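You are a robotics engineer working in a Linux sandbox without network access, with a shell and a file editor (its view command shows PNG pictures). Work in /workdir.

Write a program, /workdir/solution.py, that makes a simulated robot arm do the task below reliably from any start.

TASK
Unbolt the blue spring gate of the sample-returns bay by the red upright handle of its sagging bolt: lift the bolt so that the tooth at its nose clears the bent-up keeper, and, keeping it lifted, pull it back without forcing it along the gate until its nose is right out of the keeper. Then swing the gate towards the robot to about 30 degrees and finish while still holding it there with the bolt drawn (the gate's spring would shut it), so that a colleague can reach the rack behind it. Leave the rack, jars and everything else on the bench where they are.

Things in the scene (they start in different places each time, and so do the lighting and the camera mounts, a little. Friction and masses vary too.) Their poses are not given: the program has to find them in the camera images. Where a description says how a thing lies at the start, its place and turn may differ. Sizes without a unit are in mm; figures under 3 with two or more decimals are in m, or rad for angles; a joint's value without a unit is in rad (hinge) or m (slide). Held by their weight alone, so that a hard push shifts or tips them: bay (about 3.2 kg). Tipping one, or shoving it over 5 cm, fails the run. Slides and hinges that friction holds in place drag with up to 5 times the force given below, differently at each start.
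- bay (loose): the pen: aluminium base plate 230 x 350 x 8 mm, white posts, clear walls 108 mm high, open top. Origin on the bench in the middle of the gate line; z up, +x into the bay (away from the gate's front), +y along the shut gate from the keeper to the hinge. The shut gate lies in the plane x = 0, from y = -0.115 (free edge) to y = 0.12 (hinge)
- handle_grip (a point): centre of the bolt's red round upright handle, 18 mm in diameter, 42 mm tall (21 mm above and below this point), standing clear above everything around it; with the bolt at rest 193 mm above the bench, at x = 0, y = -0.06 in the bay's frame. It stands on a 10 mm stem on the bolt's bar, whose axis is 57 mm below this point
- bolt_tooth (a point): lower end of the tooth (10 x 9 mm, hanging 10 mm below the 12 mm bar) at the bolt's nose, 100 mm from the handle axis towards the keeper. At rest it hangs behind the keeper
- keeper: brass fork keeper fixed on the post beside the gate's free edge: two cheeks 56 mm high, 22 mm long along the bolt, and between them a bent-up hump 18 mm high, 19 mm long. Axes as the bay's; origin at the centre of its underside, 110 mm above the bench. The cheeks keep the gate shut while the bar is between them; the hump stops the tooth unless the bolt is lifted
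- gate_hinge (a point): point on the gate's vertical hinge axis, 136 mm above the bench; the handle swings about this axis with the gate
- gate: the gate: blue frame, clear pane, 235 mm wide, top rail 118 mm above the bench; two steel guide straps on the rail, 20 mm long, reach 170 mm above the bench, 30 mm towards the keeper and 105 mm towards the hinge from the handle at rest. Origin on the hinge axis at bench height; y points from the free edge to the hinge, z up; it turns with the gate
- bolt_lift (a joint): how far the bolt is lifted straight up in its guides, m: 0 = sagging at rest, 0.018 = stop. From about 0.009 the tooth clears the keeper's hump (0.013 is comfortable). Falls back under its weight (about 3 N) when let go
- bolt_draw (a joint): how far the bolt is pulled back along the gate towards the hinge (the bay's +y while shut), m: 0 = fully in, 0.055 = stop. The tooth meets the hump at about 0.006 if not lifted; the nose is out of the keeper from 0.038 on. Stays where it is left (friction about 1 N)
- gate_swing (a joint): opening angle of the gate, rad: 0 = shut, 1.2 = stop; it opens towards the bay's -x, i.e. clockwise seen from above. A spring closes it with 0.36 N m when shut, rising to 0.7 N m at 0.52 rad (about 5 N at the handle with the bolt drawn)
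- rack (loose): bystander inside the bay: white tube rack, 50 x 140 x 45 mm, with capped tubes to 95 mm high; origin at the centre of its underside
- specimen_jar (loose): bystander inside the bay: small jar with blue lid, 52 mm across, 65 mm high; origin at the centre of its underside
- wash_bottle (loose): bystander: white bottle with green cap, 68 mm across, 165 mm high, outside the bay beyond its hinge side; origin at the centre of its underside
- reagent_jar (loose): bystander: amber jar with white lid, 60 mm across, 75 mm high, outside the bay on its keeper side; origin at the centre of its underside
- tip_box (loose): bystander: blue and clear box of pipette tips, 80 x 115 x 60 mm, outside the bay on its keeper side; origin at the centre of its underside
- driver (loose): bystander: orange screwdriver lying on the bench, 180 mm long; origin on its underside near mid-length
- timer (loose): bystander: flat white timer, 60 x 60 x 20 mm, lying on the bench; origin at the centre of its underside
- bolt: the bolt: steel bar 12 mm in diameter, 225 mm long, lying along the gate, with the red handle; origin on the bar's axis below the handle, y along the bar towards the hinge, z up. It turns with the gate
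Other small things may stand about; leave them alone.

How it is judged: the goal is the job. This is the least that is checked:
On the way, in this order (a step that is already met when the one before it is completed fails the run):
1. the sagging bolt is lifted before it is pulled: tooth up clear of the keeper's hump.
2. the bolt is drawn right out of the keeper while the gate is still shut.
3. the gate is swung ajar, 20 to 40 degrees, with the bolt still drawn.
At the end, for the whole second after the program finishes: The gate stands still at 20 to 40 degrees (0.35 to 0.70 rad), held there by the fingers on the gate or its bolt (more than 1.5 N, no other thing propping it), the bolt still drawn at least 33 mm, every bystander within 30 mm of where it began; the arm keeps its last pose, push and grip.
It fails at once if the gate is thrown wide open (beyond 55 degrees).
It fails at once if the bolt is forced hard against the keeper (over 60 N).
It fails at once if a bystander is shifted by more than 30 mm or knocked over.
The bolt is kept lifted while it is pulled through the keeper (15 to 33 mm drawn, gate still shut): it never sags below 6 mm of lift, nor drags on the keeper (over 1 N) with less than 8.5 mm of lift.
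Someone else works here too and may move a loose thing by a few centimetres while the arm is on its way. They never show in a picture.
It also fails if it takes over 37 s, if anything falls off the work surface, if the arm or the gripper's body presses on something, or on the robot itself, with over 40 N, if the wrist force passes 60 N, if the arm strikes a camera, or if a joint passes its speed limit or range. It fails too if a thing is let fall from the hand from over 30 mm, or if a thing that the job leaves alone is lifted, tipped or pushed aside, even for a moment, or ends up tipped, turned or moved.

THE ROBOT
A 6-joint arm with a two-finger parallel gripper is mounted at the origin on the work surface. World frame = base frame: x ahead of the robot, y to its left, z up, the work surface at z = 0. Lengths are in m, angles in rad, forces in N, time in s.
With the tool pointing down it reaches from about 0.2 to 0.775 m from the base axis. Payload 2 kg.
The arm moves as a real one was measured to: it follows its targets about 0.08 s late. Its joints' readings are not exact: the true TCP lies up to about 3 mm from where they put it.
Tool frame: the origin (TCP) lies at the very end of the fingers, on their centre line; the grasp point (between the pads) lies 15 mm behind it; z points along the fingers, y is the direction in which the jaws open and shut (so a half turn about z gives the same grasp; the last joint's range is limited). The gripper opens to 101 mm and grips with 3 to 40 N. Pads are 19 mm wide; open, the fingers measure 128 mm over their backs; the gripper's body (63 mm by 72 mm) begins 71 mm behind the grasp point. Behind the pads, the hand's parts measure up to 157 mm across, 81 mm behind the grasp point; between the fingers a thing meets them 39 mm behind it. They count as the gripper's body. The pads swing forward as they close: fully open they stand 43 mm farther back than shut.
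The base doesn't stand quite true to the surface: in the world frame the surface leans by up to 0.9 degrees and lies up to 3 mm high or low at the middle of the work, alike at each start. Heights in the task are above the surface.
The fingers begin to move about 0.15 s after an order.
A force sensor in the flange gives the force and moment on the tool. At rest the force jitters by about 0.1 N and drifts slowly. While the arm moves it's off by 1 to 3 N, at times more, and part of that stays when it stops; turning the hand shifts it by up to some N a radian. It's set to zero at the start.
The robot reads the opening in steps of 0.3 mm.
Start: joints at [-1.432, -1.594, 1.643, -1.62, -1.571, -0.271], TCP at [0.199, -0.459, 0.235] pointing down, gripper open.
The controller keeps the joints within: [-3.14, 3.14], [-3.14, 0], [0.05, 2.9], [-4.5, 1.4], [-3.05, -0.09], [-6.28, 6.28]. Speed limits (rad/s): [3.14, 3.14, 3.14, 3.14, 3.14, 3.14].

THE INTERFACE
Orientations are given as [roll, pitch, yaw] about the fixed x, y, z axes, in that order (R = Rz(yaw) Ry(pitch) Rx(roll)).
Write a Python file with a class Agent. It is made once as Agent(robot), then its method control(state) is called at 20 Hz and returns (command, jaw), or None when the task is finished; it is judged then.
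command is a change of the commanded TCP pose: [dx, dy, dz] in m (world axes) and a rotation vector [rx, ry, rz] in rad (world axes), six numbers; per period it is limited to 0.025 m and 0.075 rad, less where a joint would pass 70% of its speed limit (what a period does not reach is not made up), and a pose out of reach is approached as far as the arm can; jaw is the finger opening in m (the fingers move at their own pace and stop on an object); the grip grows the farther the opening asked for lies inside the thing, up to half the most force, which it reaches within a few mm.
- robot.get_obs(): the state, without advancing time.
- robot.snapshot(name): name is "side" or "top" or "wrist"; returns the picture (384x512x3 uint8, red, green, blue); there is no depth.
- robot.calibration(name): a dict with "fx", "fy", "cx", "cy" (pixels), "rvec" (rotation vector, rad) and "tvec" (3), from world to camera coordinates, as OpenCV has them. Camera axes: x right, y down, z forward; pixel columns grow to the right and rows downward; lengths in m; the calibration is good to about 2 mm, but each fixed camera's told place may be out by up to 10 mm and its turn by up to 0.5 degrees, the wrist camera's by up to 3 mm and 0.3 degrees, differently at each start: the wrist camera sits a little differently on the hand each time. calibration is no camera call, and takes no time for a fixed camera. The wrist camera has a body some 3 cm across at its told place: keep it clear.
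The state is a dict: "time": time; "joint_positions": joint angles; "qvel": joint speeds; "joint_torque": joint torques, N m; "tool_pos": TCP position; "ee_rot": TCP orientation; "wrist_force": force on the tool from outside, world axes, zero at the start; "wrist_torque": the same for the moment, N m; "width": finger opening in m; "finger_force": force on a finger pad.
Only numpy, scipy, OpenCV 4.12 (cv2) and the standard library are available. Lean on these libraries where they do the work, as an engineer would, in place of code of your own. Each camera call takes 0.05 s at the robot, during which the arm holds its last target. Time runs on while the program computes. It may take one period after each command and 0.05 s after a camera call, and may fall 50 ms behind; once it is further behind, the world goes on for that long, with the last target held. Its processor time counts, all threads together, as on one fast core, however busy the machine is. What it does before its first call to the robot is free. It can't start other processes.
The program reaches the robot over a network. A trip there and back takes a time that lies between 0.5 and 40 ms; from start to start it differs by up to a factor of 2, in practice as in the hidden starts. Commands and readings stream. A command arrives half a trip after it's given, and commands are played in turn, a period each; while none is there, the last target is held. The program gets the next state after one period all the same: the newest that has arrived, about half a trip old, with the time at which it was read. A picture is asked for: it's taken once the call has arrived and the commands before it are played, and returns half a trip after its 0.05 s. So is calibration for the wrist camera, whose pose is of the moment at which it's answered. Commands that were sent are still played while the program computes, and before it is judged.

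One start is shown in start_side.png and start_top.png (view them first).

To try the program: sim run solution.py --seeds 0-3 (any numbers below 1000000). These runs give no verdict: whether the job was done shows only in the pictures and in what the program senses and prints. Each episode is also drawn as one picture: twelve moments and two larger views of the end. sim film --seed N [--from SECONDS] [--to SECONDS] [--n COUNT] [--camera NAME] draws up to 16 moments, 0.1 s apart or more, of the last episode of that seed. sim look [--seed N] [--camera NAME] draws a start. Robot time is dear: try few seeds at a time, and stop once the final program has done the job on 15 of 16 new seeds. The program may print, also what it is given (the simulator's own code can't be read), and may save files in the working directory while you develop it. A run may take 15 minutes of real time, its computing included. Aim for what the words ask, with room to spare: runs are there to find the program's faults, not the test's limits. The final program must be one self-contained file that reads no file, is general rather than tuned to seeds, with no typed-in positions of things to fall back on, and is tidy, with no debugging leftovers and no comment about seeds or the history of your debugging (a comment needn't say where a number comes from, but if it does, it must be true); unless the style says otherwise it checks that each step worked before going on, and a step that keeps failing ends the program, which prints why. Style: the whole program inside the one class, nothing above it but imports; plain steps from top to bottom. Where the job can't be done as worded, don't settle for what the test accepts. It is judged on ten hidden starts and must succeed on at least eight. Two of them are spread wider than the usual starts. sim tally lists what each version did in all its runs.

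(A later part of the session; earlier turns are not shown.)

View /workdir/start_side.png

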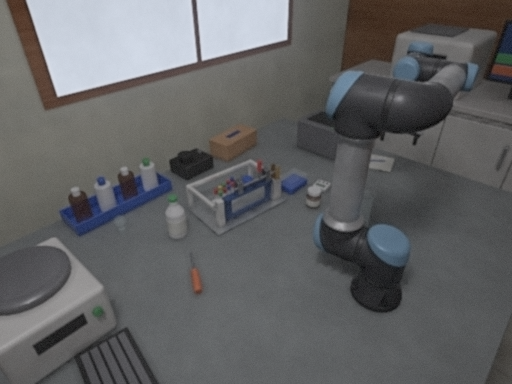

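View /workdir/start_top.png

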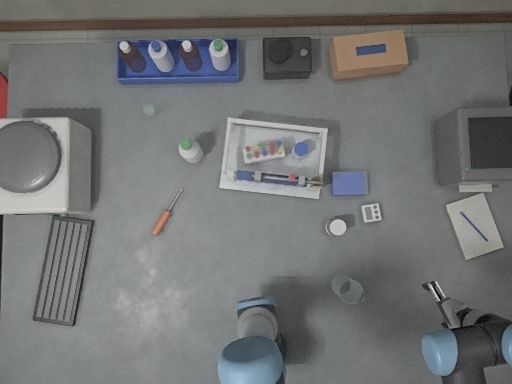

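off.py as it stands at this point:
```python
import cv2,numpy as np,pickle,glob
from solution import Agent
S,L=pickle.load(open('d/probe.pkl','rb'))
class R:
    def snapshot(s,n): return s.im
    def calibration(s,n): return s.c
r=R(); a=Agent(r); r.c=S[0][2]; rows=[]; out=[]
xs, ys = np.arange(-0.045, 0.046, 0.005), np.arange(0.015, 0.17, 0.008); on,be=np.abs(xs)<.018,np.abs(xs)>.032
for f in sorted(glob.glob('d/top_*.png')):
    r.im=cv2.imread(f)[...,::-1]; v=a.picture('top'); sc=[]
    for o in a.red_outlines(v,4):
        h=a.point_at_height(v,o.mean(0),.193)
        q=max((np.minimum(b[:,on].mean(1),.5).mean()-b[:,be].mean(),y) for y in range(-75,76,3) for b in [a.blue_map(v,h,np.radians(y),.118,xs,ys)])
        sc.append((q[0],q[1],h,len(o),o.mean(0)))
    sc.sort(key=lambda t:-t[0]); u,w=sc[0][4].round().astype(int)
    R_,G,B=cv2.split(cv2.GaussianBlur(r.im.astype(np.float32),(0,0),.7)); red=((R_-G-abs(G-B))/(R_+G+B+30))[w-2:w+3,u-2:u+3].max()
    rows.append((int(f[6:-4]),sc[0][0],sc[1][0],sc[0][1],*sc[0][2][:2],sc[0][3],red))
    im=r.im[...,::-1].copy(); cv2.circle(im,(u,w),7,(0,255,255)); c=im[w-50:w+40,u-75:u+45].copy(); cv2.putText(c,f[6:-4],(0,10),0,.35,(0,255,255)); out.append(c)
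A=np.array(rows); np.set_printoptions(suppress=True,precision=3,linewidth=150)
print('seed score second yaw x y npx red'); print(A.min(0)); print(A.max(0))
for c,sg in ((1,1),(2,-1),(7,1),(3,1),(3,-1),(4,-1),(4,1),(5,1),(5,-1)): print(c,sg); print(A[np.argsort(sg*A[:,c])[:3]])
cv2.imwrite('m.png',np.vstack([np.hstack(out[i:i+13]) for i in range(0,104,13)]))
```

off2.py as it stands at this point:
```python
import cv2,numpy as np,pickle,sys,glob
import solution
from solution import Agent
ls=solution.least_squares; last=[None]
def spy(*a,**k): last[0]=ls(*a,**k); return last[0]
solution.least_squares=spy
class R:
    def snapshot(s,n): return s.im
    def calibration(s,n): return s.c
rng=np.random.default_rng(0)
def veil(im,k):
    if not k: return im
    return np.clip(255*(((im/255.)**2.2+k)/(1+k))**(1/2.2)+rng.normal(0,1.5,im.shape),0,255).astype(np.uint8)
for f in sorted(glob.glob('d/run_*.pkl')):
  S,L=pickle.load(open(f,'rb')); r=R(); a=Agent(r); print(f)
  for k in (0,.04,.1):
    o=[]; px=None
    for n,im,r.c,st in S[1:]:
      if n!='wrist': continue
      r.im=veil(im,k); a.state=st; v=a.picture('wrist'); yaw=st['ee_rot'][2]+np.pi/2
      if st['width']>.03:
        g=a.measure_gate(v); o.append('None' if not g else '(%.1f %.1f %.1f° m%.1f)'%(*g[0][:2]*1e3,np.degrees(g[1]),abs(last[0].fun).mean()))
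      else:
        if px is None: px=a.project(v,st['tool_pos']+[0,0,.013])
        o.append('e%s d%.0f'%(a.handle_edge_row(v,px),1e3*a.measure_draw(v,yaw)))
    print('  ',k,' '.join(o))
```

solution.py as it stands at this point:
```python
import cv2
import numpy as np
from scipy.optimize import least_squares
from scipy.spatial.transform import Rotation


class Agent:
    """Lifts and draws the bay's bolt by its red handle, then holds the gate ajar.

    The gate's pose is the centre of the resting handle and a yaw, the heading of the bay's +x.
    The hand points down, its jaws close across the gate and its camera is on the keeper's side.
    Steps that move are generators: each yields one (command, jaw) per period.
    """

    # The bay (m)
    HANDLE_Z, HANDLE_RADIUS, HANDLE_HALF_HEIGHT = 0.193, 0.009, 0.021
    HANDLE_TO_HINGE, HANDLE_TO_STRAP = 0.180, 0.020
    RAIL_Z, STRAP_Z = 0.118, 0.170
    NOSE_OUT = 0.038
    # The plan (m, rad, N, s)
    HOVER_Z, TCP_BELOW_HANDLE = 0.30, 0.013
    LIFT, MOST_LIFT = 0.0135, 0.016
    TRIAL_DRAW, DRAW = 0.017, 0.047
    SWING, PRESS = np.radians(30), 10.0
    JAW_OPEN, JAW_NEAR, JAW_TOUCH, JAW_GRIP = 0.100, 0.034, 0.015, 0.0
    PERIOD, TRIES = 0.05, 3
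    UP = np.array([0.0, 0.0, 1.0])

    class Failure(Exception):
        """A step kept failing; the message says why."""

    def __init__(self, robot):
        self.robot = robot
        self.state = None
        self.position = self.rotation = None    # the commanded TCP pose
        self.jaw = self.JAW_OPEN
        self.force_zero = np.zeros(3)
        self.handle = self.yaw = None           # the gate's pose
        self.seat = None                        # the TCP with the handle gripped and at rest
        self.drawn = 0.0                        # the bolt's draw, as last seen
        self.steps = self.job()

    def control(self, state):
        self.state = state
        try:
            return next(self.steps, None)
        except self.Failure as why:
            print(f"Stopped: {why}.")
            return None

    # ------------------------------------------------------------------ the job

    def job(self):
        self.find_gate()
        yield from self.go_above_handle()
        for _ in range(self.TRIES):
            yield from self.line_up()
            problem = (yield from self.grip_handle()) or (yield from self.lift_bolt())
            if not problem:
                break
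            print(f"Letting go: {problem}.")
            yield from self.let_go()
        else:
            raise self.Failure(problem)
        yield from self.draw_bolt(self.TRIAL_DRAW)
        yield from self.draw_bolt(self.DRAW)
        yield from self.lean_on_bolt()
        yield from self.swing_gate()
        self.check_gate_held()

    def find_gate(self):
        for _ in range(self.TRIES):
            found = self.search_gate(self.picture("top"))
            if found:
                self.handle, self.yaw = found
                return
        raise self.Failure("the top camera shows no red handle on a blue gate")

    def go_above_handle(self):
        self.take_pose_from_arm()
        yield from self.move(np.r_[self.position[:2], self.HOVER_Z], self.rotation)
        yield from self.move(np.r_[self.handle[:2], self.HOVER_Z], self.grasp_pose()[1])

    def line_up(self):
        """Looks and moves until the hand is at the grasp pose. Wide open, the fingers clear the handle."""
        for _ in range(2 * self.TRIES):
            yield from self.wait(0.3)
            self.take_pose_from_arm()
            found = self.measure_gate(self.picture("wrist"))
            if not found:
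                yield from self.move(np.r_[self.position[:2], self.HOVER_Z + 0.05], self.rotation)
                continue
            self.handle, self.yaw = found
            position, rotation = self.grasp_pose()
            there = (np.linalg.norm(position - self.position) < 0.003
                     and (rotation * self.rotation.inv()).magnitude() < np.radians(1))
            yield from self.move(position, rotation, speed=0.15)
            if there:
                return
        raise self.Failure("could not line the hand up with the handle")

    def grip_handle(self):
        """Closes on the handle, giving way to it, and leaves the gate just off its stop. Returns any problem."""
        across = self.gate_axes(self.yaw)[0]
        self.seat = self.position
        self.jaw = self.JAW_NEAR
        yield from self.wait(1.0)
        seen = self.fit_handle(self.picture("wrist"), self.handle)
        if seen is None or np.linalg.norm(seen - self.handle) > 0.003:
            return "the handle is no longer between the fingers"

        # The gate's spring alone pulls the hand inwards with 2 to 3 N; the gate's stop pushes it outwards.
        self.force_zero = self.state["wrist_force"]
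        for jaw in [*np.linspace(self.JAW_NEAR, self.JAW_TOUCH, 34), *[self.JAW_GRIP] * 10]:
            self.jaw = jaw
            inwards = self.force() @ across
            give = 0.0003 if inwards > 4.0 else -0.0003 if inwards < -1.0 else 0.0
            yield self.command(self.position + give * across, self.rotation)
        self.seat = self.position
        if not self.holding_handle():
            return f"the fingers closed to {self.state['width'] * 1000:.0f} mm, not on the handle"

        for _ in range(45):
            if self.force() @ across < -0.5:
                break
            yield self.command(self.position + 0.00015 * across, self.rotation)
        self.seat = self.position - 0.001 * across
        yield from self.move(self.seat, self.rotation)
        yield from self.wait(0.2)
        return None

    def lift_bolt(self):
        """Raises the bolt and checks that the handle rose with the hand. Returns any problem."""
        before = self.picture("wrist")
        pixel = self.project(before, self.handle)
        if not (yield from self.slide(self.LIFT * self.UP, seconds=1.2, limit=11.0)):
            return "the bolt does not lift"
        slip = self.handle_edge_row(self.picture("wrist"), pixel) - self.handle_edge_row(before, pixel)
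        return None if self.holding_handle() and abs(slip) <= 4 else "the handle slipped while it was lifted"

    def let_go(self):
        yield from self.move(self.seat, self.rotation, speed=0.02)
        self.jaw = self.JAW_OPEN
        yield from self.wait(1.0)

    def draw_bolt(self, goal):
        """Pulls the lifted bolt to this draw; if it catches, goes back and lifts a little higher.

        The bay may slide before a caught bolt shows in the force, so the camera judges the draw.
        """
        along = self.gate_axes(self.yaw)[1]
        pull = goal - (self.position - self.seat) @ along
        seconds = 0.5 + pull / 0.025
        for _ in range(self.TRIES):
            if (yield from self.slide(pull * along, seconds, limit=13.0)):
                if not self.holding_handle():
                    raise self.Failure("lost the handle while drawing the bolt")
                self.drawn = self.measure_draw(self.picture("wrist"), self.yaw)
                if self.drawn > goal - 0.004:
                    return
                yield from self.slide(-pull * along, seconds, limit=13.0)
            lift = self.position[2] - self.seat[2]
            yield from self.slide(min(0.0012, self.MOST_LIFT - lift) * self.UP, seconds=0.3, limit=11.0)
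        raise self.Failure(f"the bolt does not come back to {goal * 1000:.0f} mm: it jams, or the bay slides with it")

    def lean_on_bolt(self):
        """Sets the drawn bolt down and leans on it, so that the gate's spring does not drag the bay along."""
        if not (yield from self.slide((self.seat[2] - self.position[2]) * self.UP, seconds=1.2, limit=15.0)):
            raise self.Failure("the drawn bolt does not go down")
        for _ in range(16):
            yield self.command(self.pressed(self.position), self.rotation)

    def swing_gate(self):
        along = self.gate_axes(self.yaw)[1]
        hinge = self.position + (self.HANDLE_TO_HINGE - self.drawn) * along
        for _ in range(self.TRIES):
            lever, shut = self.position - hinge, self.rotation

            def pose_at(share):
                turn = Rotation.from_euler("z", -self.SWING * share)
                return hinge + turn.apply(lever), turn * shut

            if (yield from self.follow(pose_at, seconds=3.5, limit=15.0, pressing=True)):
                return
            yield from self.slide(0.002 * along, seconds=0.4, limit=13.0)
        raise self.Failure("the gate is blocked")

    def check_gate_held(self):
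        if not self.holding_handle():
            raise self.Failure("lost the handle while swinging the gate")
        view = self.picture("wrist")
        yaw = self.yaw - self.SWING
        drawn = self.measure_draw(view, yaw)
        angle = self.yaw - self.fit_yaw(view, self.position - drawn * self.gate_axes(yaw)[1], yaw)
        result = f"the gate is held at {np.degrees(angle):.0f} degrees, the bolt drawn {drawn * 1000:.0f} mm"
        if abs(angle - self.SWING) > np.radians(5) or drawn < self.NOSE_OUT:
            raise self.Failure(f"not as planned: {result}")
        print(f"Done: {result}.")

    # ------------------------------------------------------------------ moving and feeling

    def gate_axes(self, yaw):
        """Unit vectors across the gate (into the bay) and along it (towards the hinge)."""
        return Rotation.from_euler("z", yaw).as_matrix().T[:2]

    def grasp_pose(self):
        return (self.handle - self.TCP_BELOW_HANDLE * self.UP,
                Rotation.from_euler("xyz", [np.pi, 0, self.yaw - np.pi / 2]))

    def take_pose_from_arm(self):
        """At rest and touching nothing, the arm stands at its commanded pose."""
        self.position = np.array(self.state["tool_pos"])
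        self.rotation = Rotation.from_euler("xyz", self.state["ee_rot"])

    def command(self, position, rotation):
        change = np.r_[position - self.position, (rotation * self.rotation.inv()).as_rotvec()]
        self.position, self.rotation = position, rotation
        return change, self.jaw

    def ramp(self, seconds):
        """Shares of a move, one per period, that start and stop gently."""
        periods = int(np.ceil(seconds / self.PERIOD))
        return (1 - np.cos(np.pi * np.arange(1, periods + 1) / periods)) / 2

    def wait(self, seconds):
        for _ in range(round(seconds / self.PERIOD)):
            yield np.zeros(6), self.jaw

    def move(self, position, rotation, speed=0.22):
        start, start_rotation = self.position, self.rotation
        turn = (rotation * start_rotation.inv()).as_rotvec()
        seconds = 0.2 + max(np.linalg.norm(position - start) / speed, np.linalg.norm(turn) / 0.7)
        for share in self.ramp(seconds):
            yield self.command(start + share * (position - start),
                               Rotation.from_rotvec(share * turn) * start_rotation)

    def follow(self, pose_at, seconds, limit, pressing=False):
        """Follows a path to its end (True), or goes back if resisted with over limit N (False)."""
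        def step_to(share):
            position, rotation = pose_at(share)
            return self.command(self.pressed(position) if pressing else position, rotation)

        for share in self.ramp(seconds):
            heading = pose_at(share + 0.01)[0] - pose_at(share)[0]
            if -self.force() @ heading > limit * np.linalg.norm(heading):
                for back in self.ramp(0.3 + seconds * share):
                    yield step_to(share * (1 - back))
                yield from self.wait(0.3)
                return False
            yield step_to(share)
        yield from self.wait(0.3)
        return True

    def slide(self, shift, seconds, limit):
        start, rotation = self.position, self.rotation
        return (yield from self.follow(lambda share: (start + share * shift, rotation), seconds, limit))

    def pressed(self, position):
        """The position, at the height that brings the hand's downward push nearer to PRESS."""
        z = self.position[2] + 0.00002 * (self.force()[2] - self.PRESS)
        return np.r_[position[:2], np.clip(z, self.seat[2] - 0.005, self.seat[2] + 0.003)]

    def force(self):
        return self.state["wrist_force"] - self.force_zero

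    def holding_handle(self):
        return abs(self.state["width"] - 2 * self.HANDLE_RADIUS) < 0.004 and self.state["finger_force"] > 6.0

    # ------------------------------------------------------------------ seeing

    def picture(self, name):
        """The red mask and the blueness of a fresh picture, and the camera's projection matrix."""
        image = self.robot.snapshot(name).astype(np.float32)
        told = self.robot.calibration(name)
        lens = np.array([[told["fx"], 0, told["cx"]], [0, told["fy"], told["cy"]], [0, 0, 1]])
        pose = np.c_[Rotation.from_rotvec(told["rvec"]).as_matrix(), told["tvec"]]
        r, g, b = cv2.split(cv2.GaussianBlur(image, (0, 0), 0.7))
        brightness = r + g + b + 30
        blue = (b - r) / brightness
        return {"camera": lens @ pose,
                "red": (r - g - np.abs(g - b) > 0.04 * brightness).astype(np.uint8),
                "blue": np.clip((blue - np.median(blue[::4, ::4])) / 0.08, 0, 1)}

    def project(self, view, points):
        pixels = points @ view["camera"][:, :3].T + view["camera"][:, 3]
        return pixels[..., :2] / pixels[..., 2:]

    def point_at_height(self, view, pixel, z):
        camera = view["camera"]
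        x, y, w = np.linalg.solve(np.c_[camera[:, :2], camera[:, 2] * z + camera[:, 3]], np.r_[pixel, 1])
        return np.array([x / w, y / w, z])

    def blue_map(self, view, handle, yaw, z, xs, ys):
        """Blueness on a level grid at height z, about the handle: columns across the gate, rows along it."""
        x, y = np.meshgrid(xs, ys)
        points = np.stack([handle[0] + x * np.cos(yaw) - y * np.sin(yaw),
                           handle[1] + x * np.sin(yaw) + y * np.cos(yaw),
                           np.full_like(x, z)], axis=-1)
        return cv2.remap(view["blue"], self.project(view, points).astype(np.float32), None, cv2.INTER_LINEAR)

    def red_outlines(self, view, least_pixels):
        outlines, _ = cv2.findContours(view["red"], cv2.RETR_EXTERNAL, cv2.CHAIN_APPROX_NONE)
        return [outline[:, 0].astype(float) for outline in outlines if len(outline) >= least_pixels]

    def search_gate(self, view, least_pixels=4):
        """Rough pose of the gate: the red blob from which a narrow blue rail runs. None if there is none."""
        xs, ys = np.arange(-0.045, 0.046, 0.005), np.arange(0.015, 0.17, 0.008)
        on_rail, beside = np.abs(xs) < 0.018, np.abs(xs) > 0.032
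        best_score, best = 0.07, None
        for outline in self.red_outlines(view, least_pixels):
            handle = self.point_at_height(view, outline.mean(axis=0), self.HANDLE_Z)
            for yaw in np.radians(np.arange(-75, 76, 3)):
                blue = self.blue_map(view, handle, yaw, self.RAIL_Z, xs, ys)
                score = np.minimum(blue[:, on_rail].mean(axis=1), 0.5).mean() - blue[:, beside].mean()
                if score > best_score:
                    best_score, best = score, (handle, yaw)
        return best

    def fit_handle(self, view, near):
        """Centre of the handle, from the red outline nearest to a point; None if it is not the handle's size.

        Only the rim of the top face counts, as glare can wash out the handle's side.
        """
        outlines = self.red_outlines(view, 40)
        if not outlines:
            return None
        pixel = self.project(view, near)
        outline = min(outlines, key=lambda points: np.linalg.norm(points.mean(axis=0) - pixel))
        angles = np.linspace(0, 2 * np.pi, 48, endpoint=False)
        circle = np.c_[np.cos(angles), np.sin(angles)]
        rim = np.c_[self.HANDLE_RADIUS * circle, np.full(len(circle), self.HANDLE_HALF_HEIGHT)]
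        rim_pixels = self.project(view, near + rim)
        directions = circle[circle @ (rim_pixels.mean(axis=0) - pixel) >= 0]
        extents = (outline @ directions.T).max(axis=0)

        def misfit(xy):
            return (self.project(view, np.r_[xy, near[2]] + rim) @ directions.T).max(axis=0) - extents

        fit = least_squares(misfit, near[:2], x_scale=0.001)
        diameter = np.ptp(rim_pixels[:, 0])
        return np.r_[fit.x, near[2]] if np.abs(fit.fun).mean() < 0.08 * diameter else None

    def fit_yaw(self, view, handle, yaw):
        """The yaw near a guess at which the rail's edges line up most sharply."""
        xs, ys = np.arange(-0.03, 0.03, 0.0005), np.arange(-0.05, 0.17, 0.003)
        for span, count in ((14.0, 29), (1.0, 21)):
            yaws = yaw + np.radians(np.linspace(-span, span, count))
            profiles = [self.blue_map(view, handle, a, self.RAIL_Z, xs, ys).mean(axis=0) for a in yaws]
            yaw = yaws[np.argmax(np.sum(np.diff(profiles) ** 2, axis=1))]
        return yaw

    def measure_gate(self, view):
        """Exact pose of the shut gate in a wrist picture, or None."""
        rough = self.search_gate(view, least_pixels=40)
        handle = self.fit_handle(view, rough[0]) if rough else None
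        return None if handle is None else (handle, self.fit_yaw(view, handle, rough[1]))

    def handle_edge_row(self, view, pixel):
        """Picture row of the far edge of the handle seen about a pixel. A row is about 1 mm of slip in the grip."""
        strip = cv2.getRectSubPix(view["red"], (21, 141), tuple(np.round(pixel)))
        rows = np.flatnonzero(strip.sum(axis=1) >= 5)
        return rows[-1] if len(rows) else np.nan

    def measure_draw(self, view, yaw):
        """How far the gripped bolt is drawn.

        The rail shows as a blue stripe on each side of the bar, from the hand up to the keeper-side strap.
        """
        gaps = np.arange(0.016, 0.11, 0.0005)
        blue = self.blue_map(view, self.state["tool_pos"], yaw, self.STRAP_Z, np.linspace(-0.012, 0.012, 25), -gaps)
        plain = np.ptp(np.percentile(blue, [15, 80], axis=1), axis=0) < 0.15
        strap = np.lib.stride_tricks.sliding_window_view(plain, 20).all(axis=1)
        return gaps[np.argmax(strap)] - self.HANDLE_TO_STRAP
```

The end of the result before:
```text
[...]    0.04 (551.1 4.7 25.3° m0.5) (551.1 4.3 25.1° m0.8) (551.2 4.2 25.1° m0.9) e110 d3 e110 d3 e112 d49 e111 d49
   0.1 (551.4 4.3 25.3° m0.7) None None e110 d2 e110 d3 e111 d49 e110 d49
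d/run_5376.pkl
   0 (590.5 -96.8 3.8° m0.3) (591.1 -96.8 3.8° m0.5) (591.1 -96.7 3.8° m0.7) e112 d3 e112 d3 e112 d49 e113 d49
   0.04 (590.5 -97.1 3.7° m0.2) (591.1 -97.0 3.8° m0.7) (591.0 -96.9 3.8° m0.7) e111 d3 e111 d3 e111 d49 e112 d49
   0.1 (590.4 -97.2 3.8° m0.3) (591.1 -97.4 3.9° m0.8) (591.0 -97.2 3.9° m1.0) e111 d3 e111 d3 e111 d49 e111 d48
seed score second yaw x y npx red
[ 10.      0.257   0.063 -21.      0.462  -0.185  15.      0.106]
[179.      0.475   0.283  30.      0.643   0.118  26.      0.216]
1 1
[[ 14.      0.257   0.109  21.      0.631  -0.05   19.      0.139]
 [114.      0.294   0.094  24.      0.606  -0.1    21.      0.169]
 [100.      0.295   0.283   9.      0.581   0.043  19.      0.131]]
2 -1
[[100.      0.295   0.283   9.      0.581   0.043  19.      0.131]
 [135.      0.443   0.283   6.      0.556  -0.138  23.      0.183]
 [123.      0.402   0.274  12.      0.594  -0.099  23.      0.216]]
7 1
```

```bash
cd /workdir; python3 - <<'E'
s=open('solution.py').read()
def rep(a,b):
    global s
    assert s.count(a)==1,a
    s=s.replace(a,b)
def between(a,b,new):
    global s
    i=s.index(a); j=s.index(b,i) if b else len(s)
    s=s[:i]+new+s[j:]
between("    def search_gate(","    def fit_handle",'''    def search_gate(self, view, least_pixels):
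        """Rough poses of the gate, the likeliest first: red blobs from which a narrow blue rail runs."""
        xs, ys = np.arange(-0.045, 0.046, 0.005), np.arange(0.015, 0.17, 0.008)
        on_rail, beside = np.abs(xs) < 0.018, np.abs(xs) > 0.032
        yaws = np.radians(np.arange(-75, 76, 3))
        found = []
        for outline in self.red_outlines(view, least_pixels):
            handle = self.point_at_height(view, outline.mean(axis=0), self.HANDLE_Z)
            blue = np.array([self.blue_map(view, handle, yaw, self.RAIL_Z, xs, ys) for yaw in yaws])
            scores = np.minimum(blue[..., on_rail].mean(axis=2), 0.5) - blue[..., beside].mean(axis=2)
            scores = scores.mean(axis=1)
            if scores.max() > 0.07:
                found.append((scores.max(), handle, yaws[scores.argmax()]))
        return [(handle, yaw) for _, handle, yaw in sorted(found, key=lambda entry: -entry[0])]

''')
between("    def measure_gate(","    def handle_edge_row",'''    def measure_gate(self, view):
        """Exact pose of the shut gate in a wrist picture, or None."""
        for near, yaw in self.search_gate(view, least_pixels=40):
            handle = self.fit_handle(view, near)
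            if handle is not None:
                return handle, self.fit_yaw(view, handle, yaw)
        return None

''')
rep('''self.search_gate(self.picture("top"))
            if found:
                self.handle, self.yaw = found
''','''self.search_gate(self.picture("top"), least_pixels=8)
            if found:
                self.handle, self.yaw = found[0]
''')
rep("> 0.04 * brightness","> 0.045 * brightness")
open('solution.py','w').write(s)
E
python3 off2.py | grep -B3 None; sed -i 's/red_outlines(v,4)/red_outlines(v,8)/' off.py; python3 off.py | head -11; cp m.png z.png
cat > off3.py <<'E'
exec(open('off2.py').read().split('for f in sorted')[0])
xs, ys = np.arange(-0.045, 0.046, 0.005), np.arange(0.015, 0.17, 0.008); on,be=np.abs(xs)<.018,np.abs(xs)>.032
for f in sorted(glob.glob('d/run_*.pkl')):
  S,L=pickle.load(open(f,'rb')); r=R(); a=Agent(r)
  for k in (0,.1):
    o=[]
    for n,im,r.c,st in S[1:3]:
      r.im=veil(im,k); v=a.picture('wrist'); c=[]
      for ol in a.red_outlines(v,40):
        h=a.point_at_height(v,ol.mean(0),.193)
        q=max(np.minimum(b[:,on].mean(1),.5).mean()-b[:,be].mean() for y in range(-75,76,3) for b in [a.blue_map(v,h,np.radians(y),.118,xs,ys)])
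        ok=a.fit_handle(v,h) is not None; c.append((q,ok,abs(last[0].fun).mean()))
      o.append(' '.join('%.2f%s(%.1f)'%(q,'+' if ok else '-',m) for q,ok,m in sorted(c)[::-1][:3]))
    print(f[6:-4],k,' | '.join(o))
E
python3 off3.py
```

View /workdir/z.png

```text
d/run_5209.pkl
   0 (550.9 4.8 25.2° m0.4) (551.1 4.4 25.1° m0.7) (551.1 4.4 25.1° m0.7) e110 d3 e110 d3 e112 d49 e111 d49
   0.04 (551.1 4.5 25.3° m0.5) (551.2 4.2 25.1° m0.9) (551.2 4.2 25.1° m0.9) e110 d3 e110 d3 e111 d49 e111 d49
   0.1 (551.4 4.1 25.3° m0.7) None None e110 d2 e110 d3 e111 d49 e110 d49
seed score second yaw x y npx red
[ 10.      0.257   0.063 -21.      0.462  -0.185  14.      0.106]
[179.      0.475   0.285  30.      0.643   0.118  24.      0.216]
1 1
[[ 14.      0.257   0.079  21.      0.631  -0.05   19.      0.139]
 [100.      0.295   0.212   9.      0.58    0.043  17.      0.131]
 [114.      0.296   0.094  24.      0.606  -0.101  20.      0.169]]
2 -1
[[104.      0.422   0.285  -9.      0.575   0.04   19.      0.149]
 [123.      0.402   0.284  12.      0.594  -0.1    22.      0.216]
 [102.      0.322   0.269  18.      0.533  -0.055  15.      0.109]]
0 0 0.37+(0.4) 0.09+(1.8) 0.07+(1.7) | 0.28+(0.8) 0.13-(4.2) 0.12-(5.3)
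0 0.1 0.23+(0.4) 0.06+(2.1) 0.06+(2.0) | 0.15+(0.8) 0.07-(4.6) 0.06-(5.7)
4980 0 0.35+(0.3) 0.10+(1.9) 0.09+(1.9) | 0.28+(0.5) 0.13-(4.4) 0.11-(4.5)
4980 0.1 0.18+(0.3) 0.08+(2.1) 0.06+(1.9) | 0.10+(0.5) 0.06-(4.6) 0.05-(4.8)
5037 0 0.35+(0.5) 0.07+(1.7) 0.06+(1.6) | 0.27+(0.5) 0.16-(4.5) 0.15-(4.0)
5037 0.1 0.19+(0.4) 0.08-(2.3) 0.07+(2.0) | 0.11+(0.7) 0.06-(4.6) 0.06-(4.2)
5049 0 0.37+(0.1) 0.09+(1.7) 0.08+(1.8) | 0.29+(0.4) 0.13-(4.6) 0.10-(3.7)
5049 0.1 0.20+(0.2) 0.07+(1.9) 0.07+(2.0) | 0.12+(0.5) 0.05-(4.7) 0.04-(3.7)
5186 0 0.19+(0.3) 0.09+(1.7) 0.08+(1.7) | 0.16+(0.4) 0.06-(4.5) 0.06-(4.3)
5186 0.1 0.13+(0.5) 0.08-(2.1) 0.06+(2.0) | 0.07+(0.6) 0.03-(4.8) 0.02-(4.3)
5197 0 0.34+(0.2) 0.11+(1.8) 0.08+(1.8) | 0.22+(0.1) 0.17-(4.7) 0.15+(2.7)
5197 0.1 0.19+(0.4) 0.09+(2.1) 0.06+(2.0) | 0.12+(0.4) 0.10-(4.8) 0.08-(4.9)
5209 0 0.36+(0.4) 0.09+(2.1) 0.06+(1.9) | 0.28+(0.7) 0.09-(5.0) 0.08-(4.8)
5209 0.1 0.17+(0.7) 0.08-(2.5) 0.06-(2.2) | 0.06+(1.0) 0.02-(4.9)
5376 0 0.30+(0.3) 0.09+(1.2) 0.09+(1.8) | 0.22+(0.7) 0.09-(5.1) 0.07-(3.8)
5376 0.1 0.14+(0.3) 0.07-(2.1) 0.04+(1.6) | 0.08-(5.4) 0.08+(0.8) 0.05-(4.3)
```

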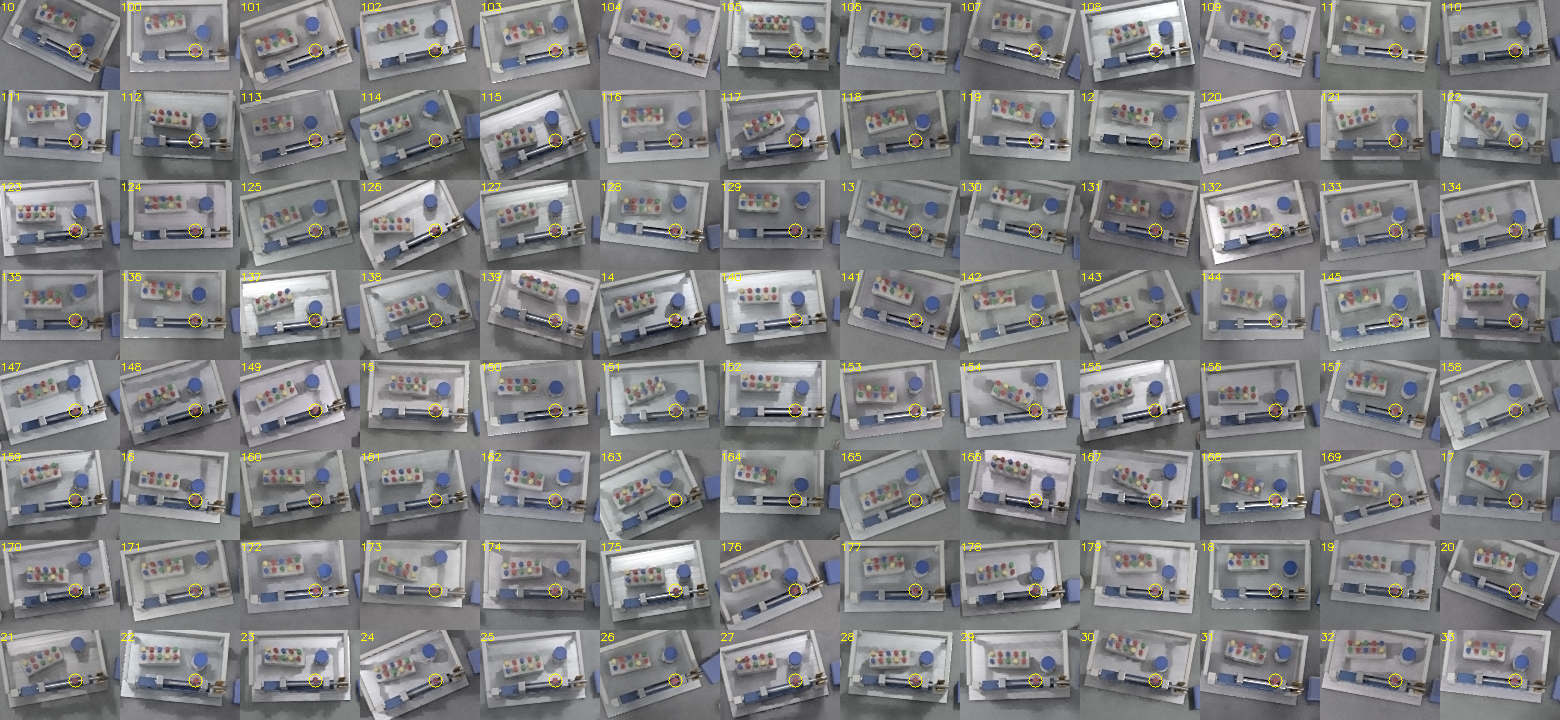

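```bash
cd /workdir; sed -i 's/< 0.08 \* diameter/< 0.055 * diameter/; s/scores.max() > 0.07/scores.max() > 0.05/' solution.py; python3 off2.py | grep -c None; sim run solution.py --seeds 2000 | grep -v drawn; sim run solution.py --seeds 3000-3007 | grep -v drawn
```

```text
0
seed 2000: ran (22.93 s)
  peaks (forces smoothed over 0.04 s; joint_speed as a share of its limit): {'wrist_N': 11.95, 'joint_speed': 0.25}
  printed:
1 run
seed 3000: ran (22.87 s)
  peaks (forces smoothed over 0.04 s; joint_speed as a share of its limit): {'wrist_N': 12.38, 'joint_speed': 0.31}
  printed:
seed 3001: ran (23.77 s, 0.07 s of it while the program computed)
  peaks (forces smoothed over 0.04 s; joint_speed as a share of its limit): {'wrist_N': 12.11, 'joint_speed': 0.25}
  printed:
seed 3002: ran (23.22 s)
  peaks (forces smoothed over 0.04 s; joint_speed as a share of its limit): {'wrist_N': 12.77, 'joint_speed': 0.25}
  printed:
seed 3003: ran (23.37 s)
  peaks (forces smoothed over 0.04 s; joint_speed as a share of its limit): {'wrist_N': 11.97, 'joint_speed': 0.26}
  printed:
seed 3004: ran (23.36 s)
  peaks (forces smoothed over 0.04 s; joint_speed as a share of its limit): {'wrist_N': 11.77, 'joint_speed': 0.23}
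  printed:
seed 3005: ran (22.18 s)
  peaks (forces smoothed over 0.04 s; joint_speed as a share of its limit): {'wrist_N': 11.9, 'joint_speed': 0.27}
  printed:
seed 3006: ran (22.29 s)
  peaks (forces smoothed over 0.04 s; joint_speed as a share of its limit): {'wrist_N': 11.29, 'joint_speed': 0.27}
  printed:
seed 3007: ran (22.52 s)
  peaks (forces smoothed over 0.04 s; joint_speed as a share of its limit): {'wrist_N': 11.96, 'joint_speed': 0.28}
  printed:
8 run
```

```bash
cd /workdir; cat > ends.py <<'E'
import sys,subprocess,glob,os,cv2,numpy as np
out=[]
for s in sys.argv[1:]:
    f=max(glob.glob(f'pics/film_*_{s}.png'),key=os.path.getmtime); im=cv2.imread(f)
    wr=im[675:1125,:600]; end=im[675:1125,600:]
    g=subprocess.run(f'sim film --seed {s} --from 0 --to 8 --n 4 --camera top',shell=True,capture_output=True,text=True).stdout.split()[1]
    st=cv2.imread(g)[:450,:600]
    a,b=[cv2.cvtColor(x,6) for x in (st,end)]
    ov=cv2.resize(np.dstack([a,b,b])[85:295,170:450],None,fx=1.75,fy=1.75,interpolation=cv2.INTER_CUBIC)
    w=cv2.resize(wr[:,200:400],(ov.shape[0]*200//450,ov.shape[0]),interpolation=cv2.INTER_AREA)
    t=np.hstack([ov,w]); cv2.putText(t,s,(3,18),0,.6,(0,0,255),2); out.append(t)
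while len(out)%3: out.append(out[0]*0)
cv2.imwrite('m.png',np.vstack([np.hstack(out[i:i+3]) for i in range(0,len(out),3)]))
E
python3 ends.py 2000 $(seq 3000 3007)
```

View /workdir/m.png

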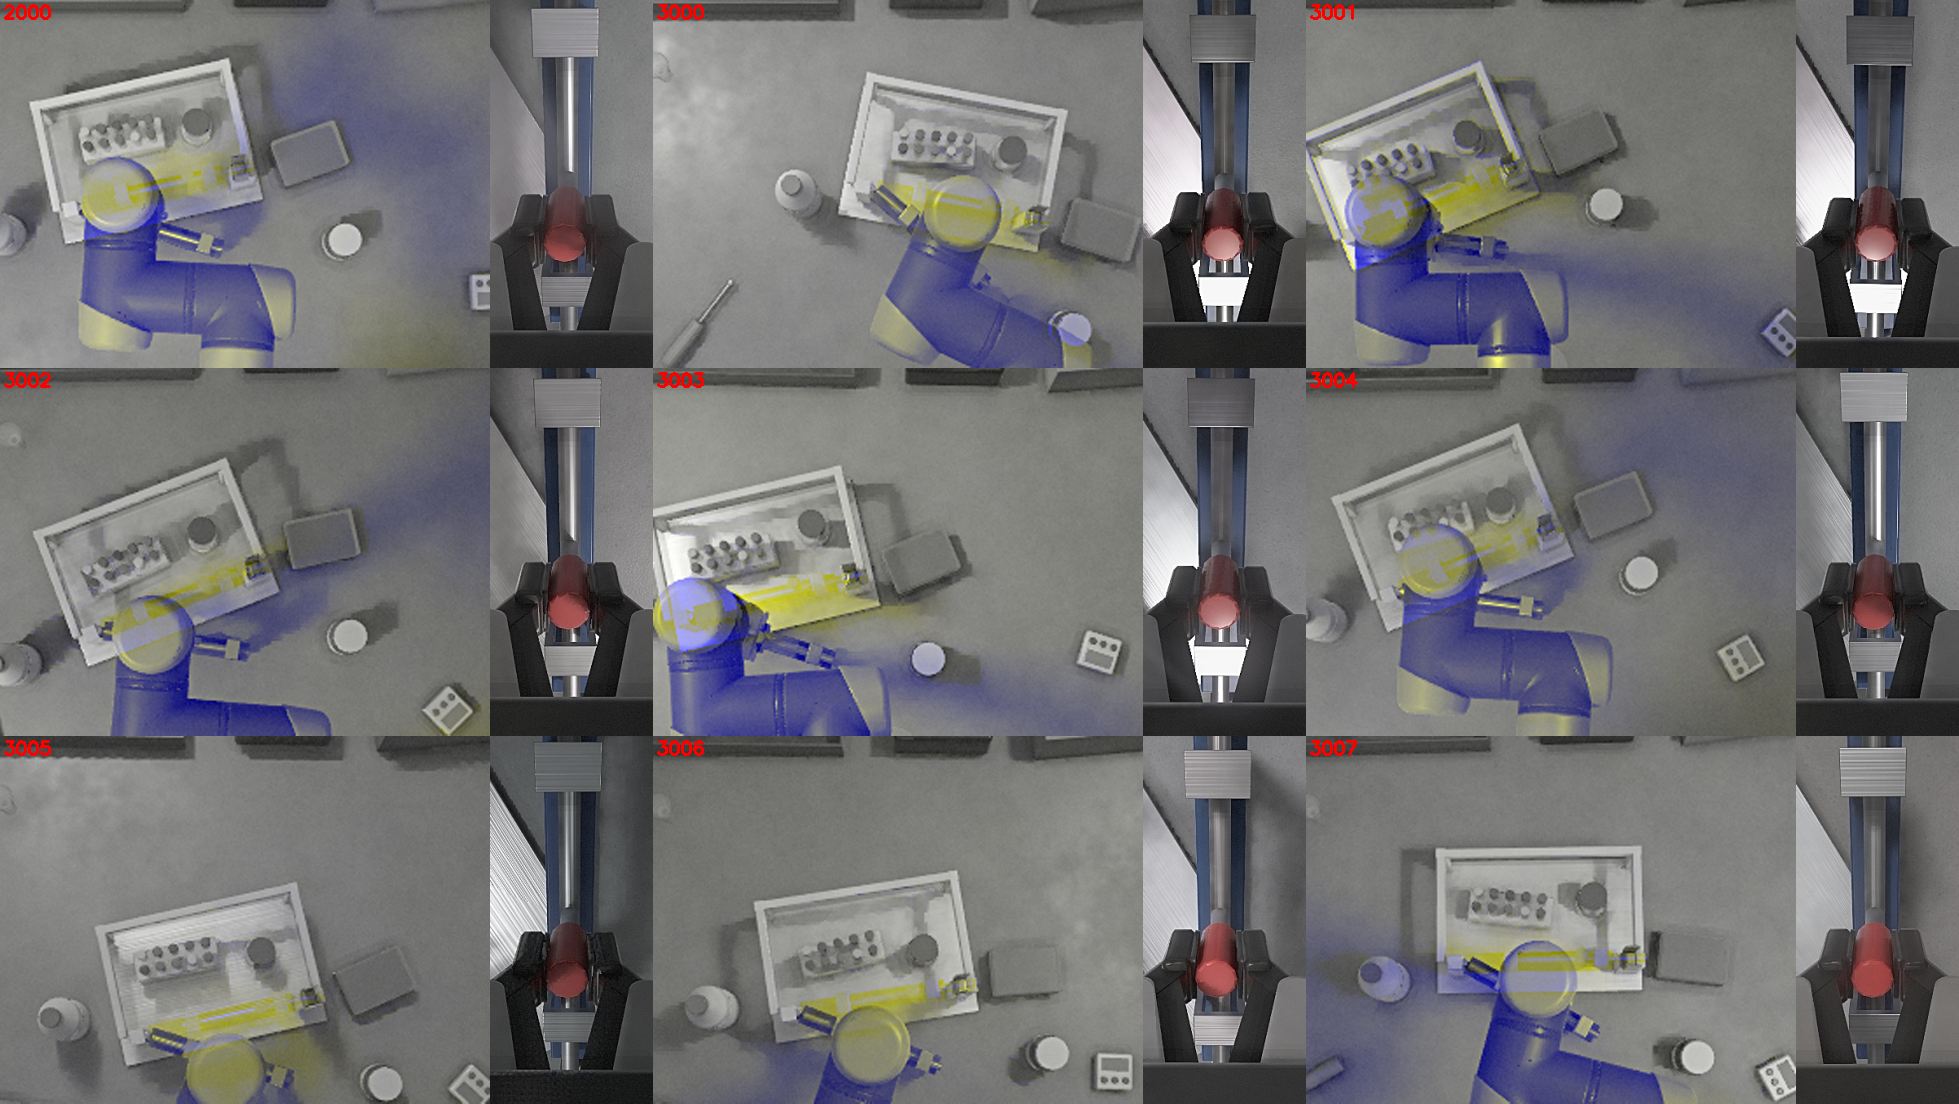

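```bash
cd /workdir; sim run solution.py --seeds 3008-3015 | grep -v 'picture:'; python3 ends.py $(seq 3008 3015)
```

View /workdir/m.png

```text
seed 3008: ran (23.46 s, 0.11 s of it while the program computed)
  peaks (forces smoothed over 0.04 s; joint_speed as a share of its limit): {'wrist_N': 12.1, 'joint_speed': 0.25}
  printed:
    Done: the gate is held at 30 degrees, the bolt drawn 51 mm.
seed 3009: ran (22.53 s)
  peaks (forces smoothed over 0.04 s; joint_speed as a share of its limit): {'wrist_N': 12.25, 'joint_speed': 0.26}
  printed:
    Done: the gate is held at 30 degrees, the bolt drawn 50 mm.
seed 3010: ran (22.11 s)
  peaks (forces smoothed over 0.04 s; joint_speed as a share of its limit): {'wrist_N': 12.15, 'joint_speed': 0.3}
  printed:
    Done: the gate is held at 29 degrees, the bolt drawn 50 mm.
seed 3011: ran (22.14 s)
  peaks (forces smoothed over 0.04 s; joint_speed as a share of its limit): {'wrist_N': 12.87, 'joint_speed': 0.27}
  printed:
    Done: the gate is held at 29 degrees, the bolt drawn 48 mm.
seed 3012: ran (22.6 s)
  peaks (forces smoothed over 0.04 s; joint_speed as a share of its limit): {'wrist_N': 12.04, 'joint_speed': 0.23}
  printed:
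    Done: the gate is held at 30 degrees, the bolt drawn 49 mm.
seed 3013: ran (22.82 s, 0.12 s of it while the program computed)
  peaks (forces smoothed over 0.04 s; joint_speed as a share of its limit): {'wrist_N': 12.32, 'joint_speed': 0.34}
  printed:
    Done: the gate is held at 30 degrees, the bolt drawn 49 mm.
seed 3014: ran (22.43 s)
  peaks (forces smoothed over 0.04 s; joint_speed as a share of its limit): {'wrist_N': 12.17, 'joint_speed': 0.23}
  printed:
    Done: the gate is held at 30 degrees, the bolt drawn 50 mm.
seed 3015: ran (22.32 s)
  peaks (forces smoothed over 0.04 s; joint_speed as a share of its limit): {'wrist_N': 12.31, 'joint_speed': 0.32}
  printed:
    Done: the gate is held at 30 degrees, the bolt drawn 50 mm.
8 run
```

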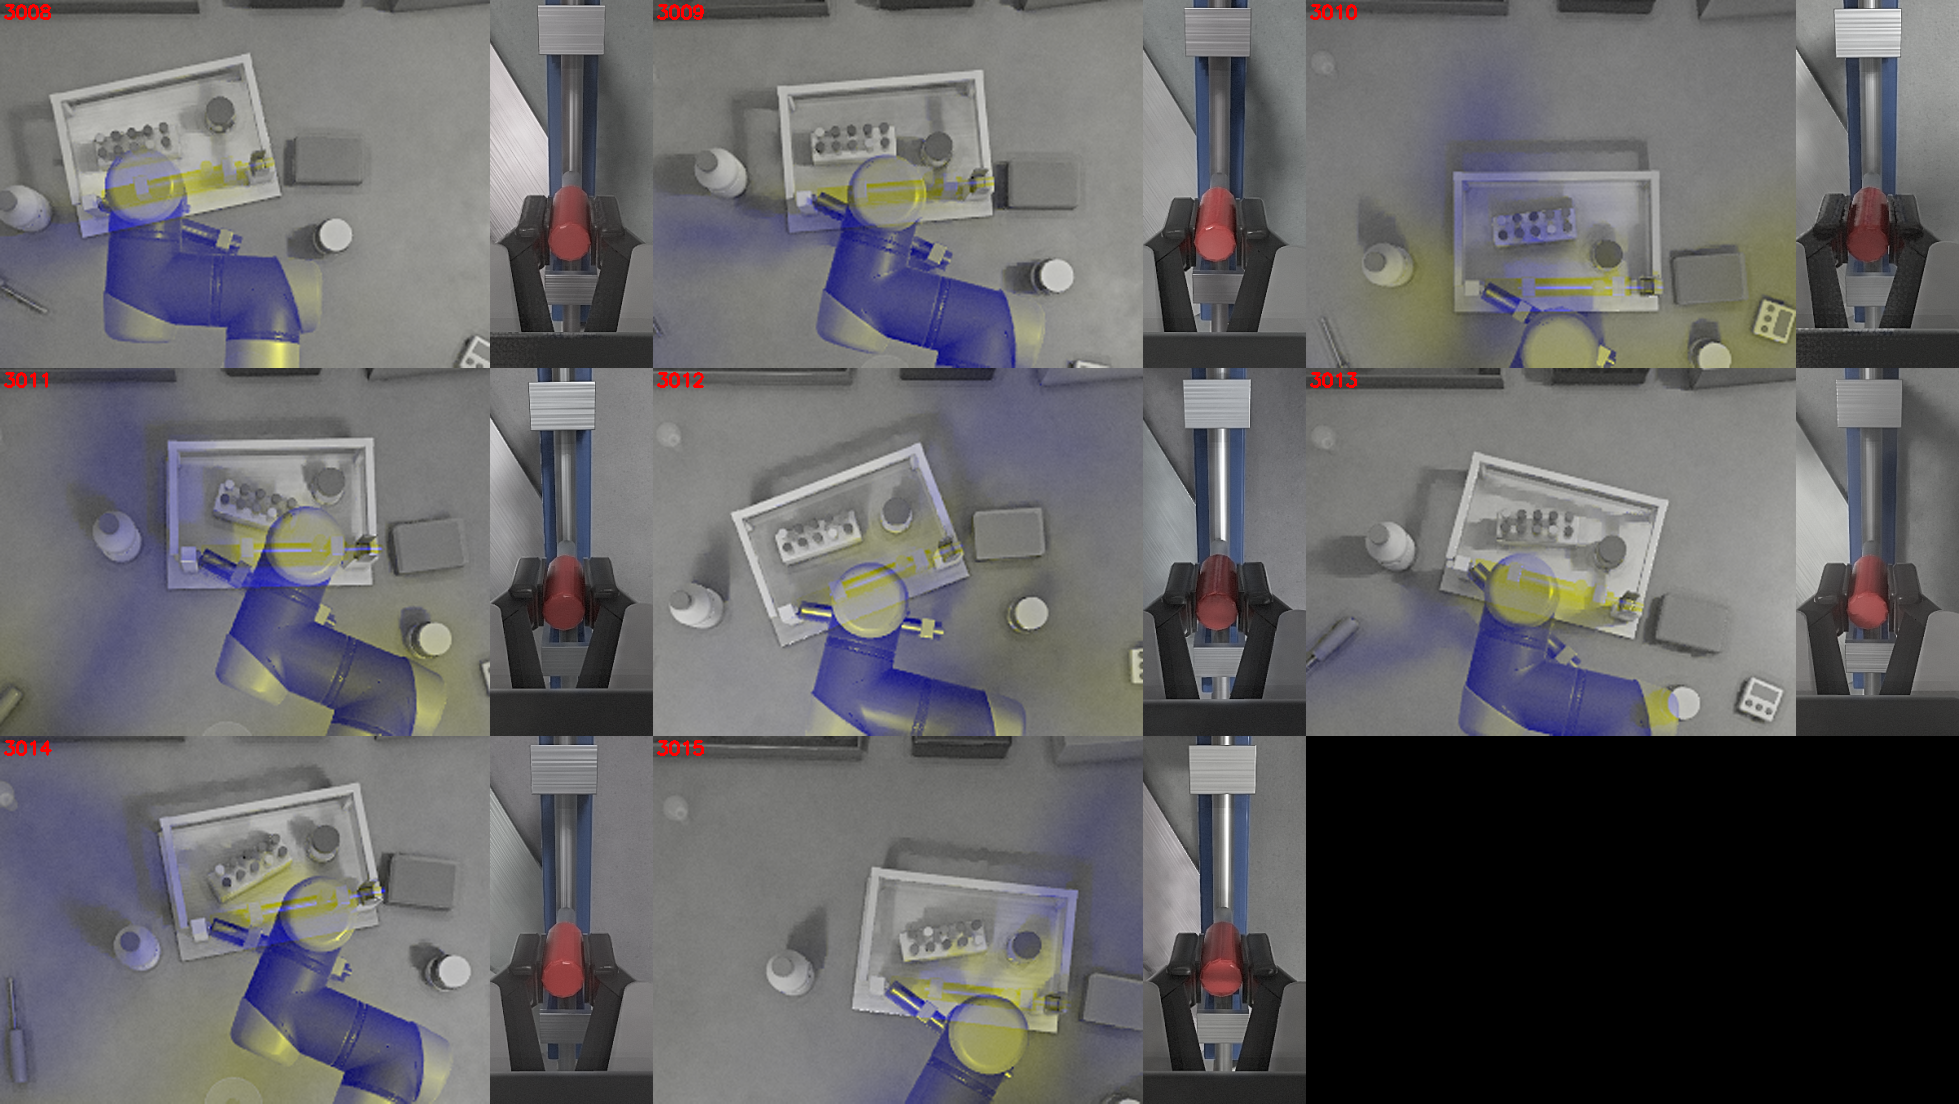

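```bash
cd /workdir; f=$(sim film --seed 3001 --from 0 --to 23.5 --n 4 --camera top | awk '{print $2}'); python3 - <<E
import cv2,numpy as np
im=cv2.imread('$f',0).astype(np.float32); T=[im[y:y+450,x:x+600] for y in (0,450) for x in (0,600)]
for t in T[1:]:
    w=np.eye(2,3,dtype=np.float32); _,w=cv2.findTransformECC(T[0][113:150,235:285].copy(),t[113:150,235:285].copy(),w,cv2.MOTION_TRANSLATION); print('back corner shift mm',(w[:,2]*2.7).round(1))
E
sim tally; grep -nE '^[^ ]|seed|open\(' solution.py; awk 'length>120' solution.py; rm -f dev.py inject_?.py probe.py; wc -l solution.py
```

```text
back corner shift mm [-0.1 -0.3]
back corner shift mm [-1.3  2.2]
back corner shift mm [-1.2  2.5]
version 1, probe.py: 1 runs, on seeds 3; peak wrist force 1 N, highest fall 0 mm, largest shift of a thing to be left alone 0 mm
version 2, dev.py: 1 runs, on seeds 10; peak wrist force 7 N, highest fall 0 mm, largest shift of a thing to be left alone 4 mm
version 3, dev.py: 3 runs, on seeds 24-26; peak wrist force 8 N, highest fall 0 mm, largest shift of a thing to be left alone 5 mm
version 4, dev.py: 2 runs, on seeds 25,168; peak wrist force 12 N, highest fall 0 mm, largest shift of a thing to be left alone 0 mm
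version 5, inject_a.py: 1 runs, on seeds 154; peak wrist force 12 N, highest fall 0 mm, largest shift of a thing to be left alone 0 mm
version 6, inject_b.py: 1 runs, on seeds 163; peak wrist force 6 N, highest fall 0 mm, largest shift of a thing to be left alone 35 mm
version 7, inject_b.py: 1 runs, on seeds 163; peak wrist force 11 N, highest fall 0 mm, largest shift of a thing to be left alone 3 mm
version 8, solution.py: 8 runs, on seeds 2000-2007; peak wrist force 12 N, highest fall 0 mm, largest shift of a thing to be left alone 0 mm
version 9, dev.py: 1 runs, on seeds 2000; peak wrist force 1 N, highest fall 0 mm, largest shift of a thing to be left alone 0 mm
version 10, solution.py as it stands: 17 runs, on seeds 2000,3000-3015; peak wrist force 13 N, highest fall 0 mm, largest shift of a thing to be left alone 4 mm
1:import cv2
2:import numpy as np
3:from scipy.optimize import least_squares
4:from scipy.spatial.transform import Rotation
7:class Agent:
376 solution.py
```

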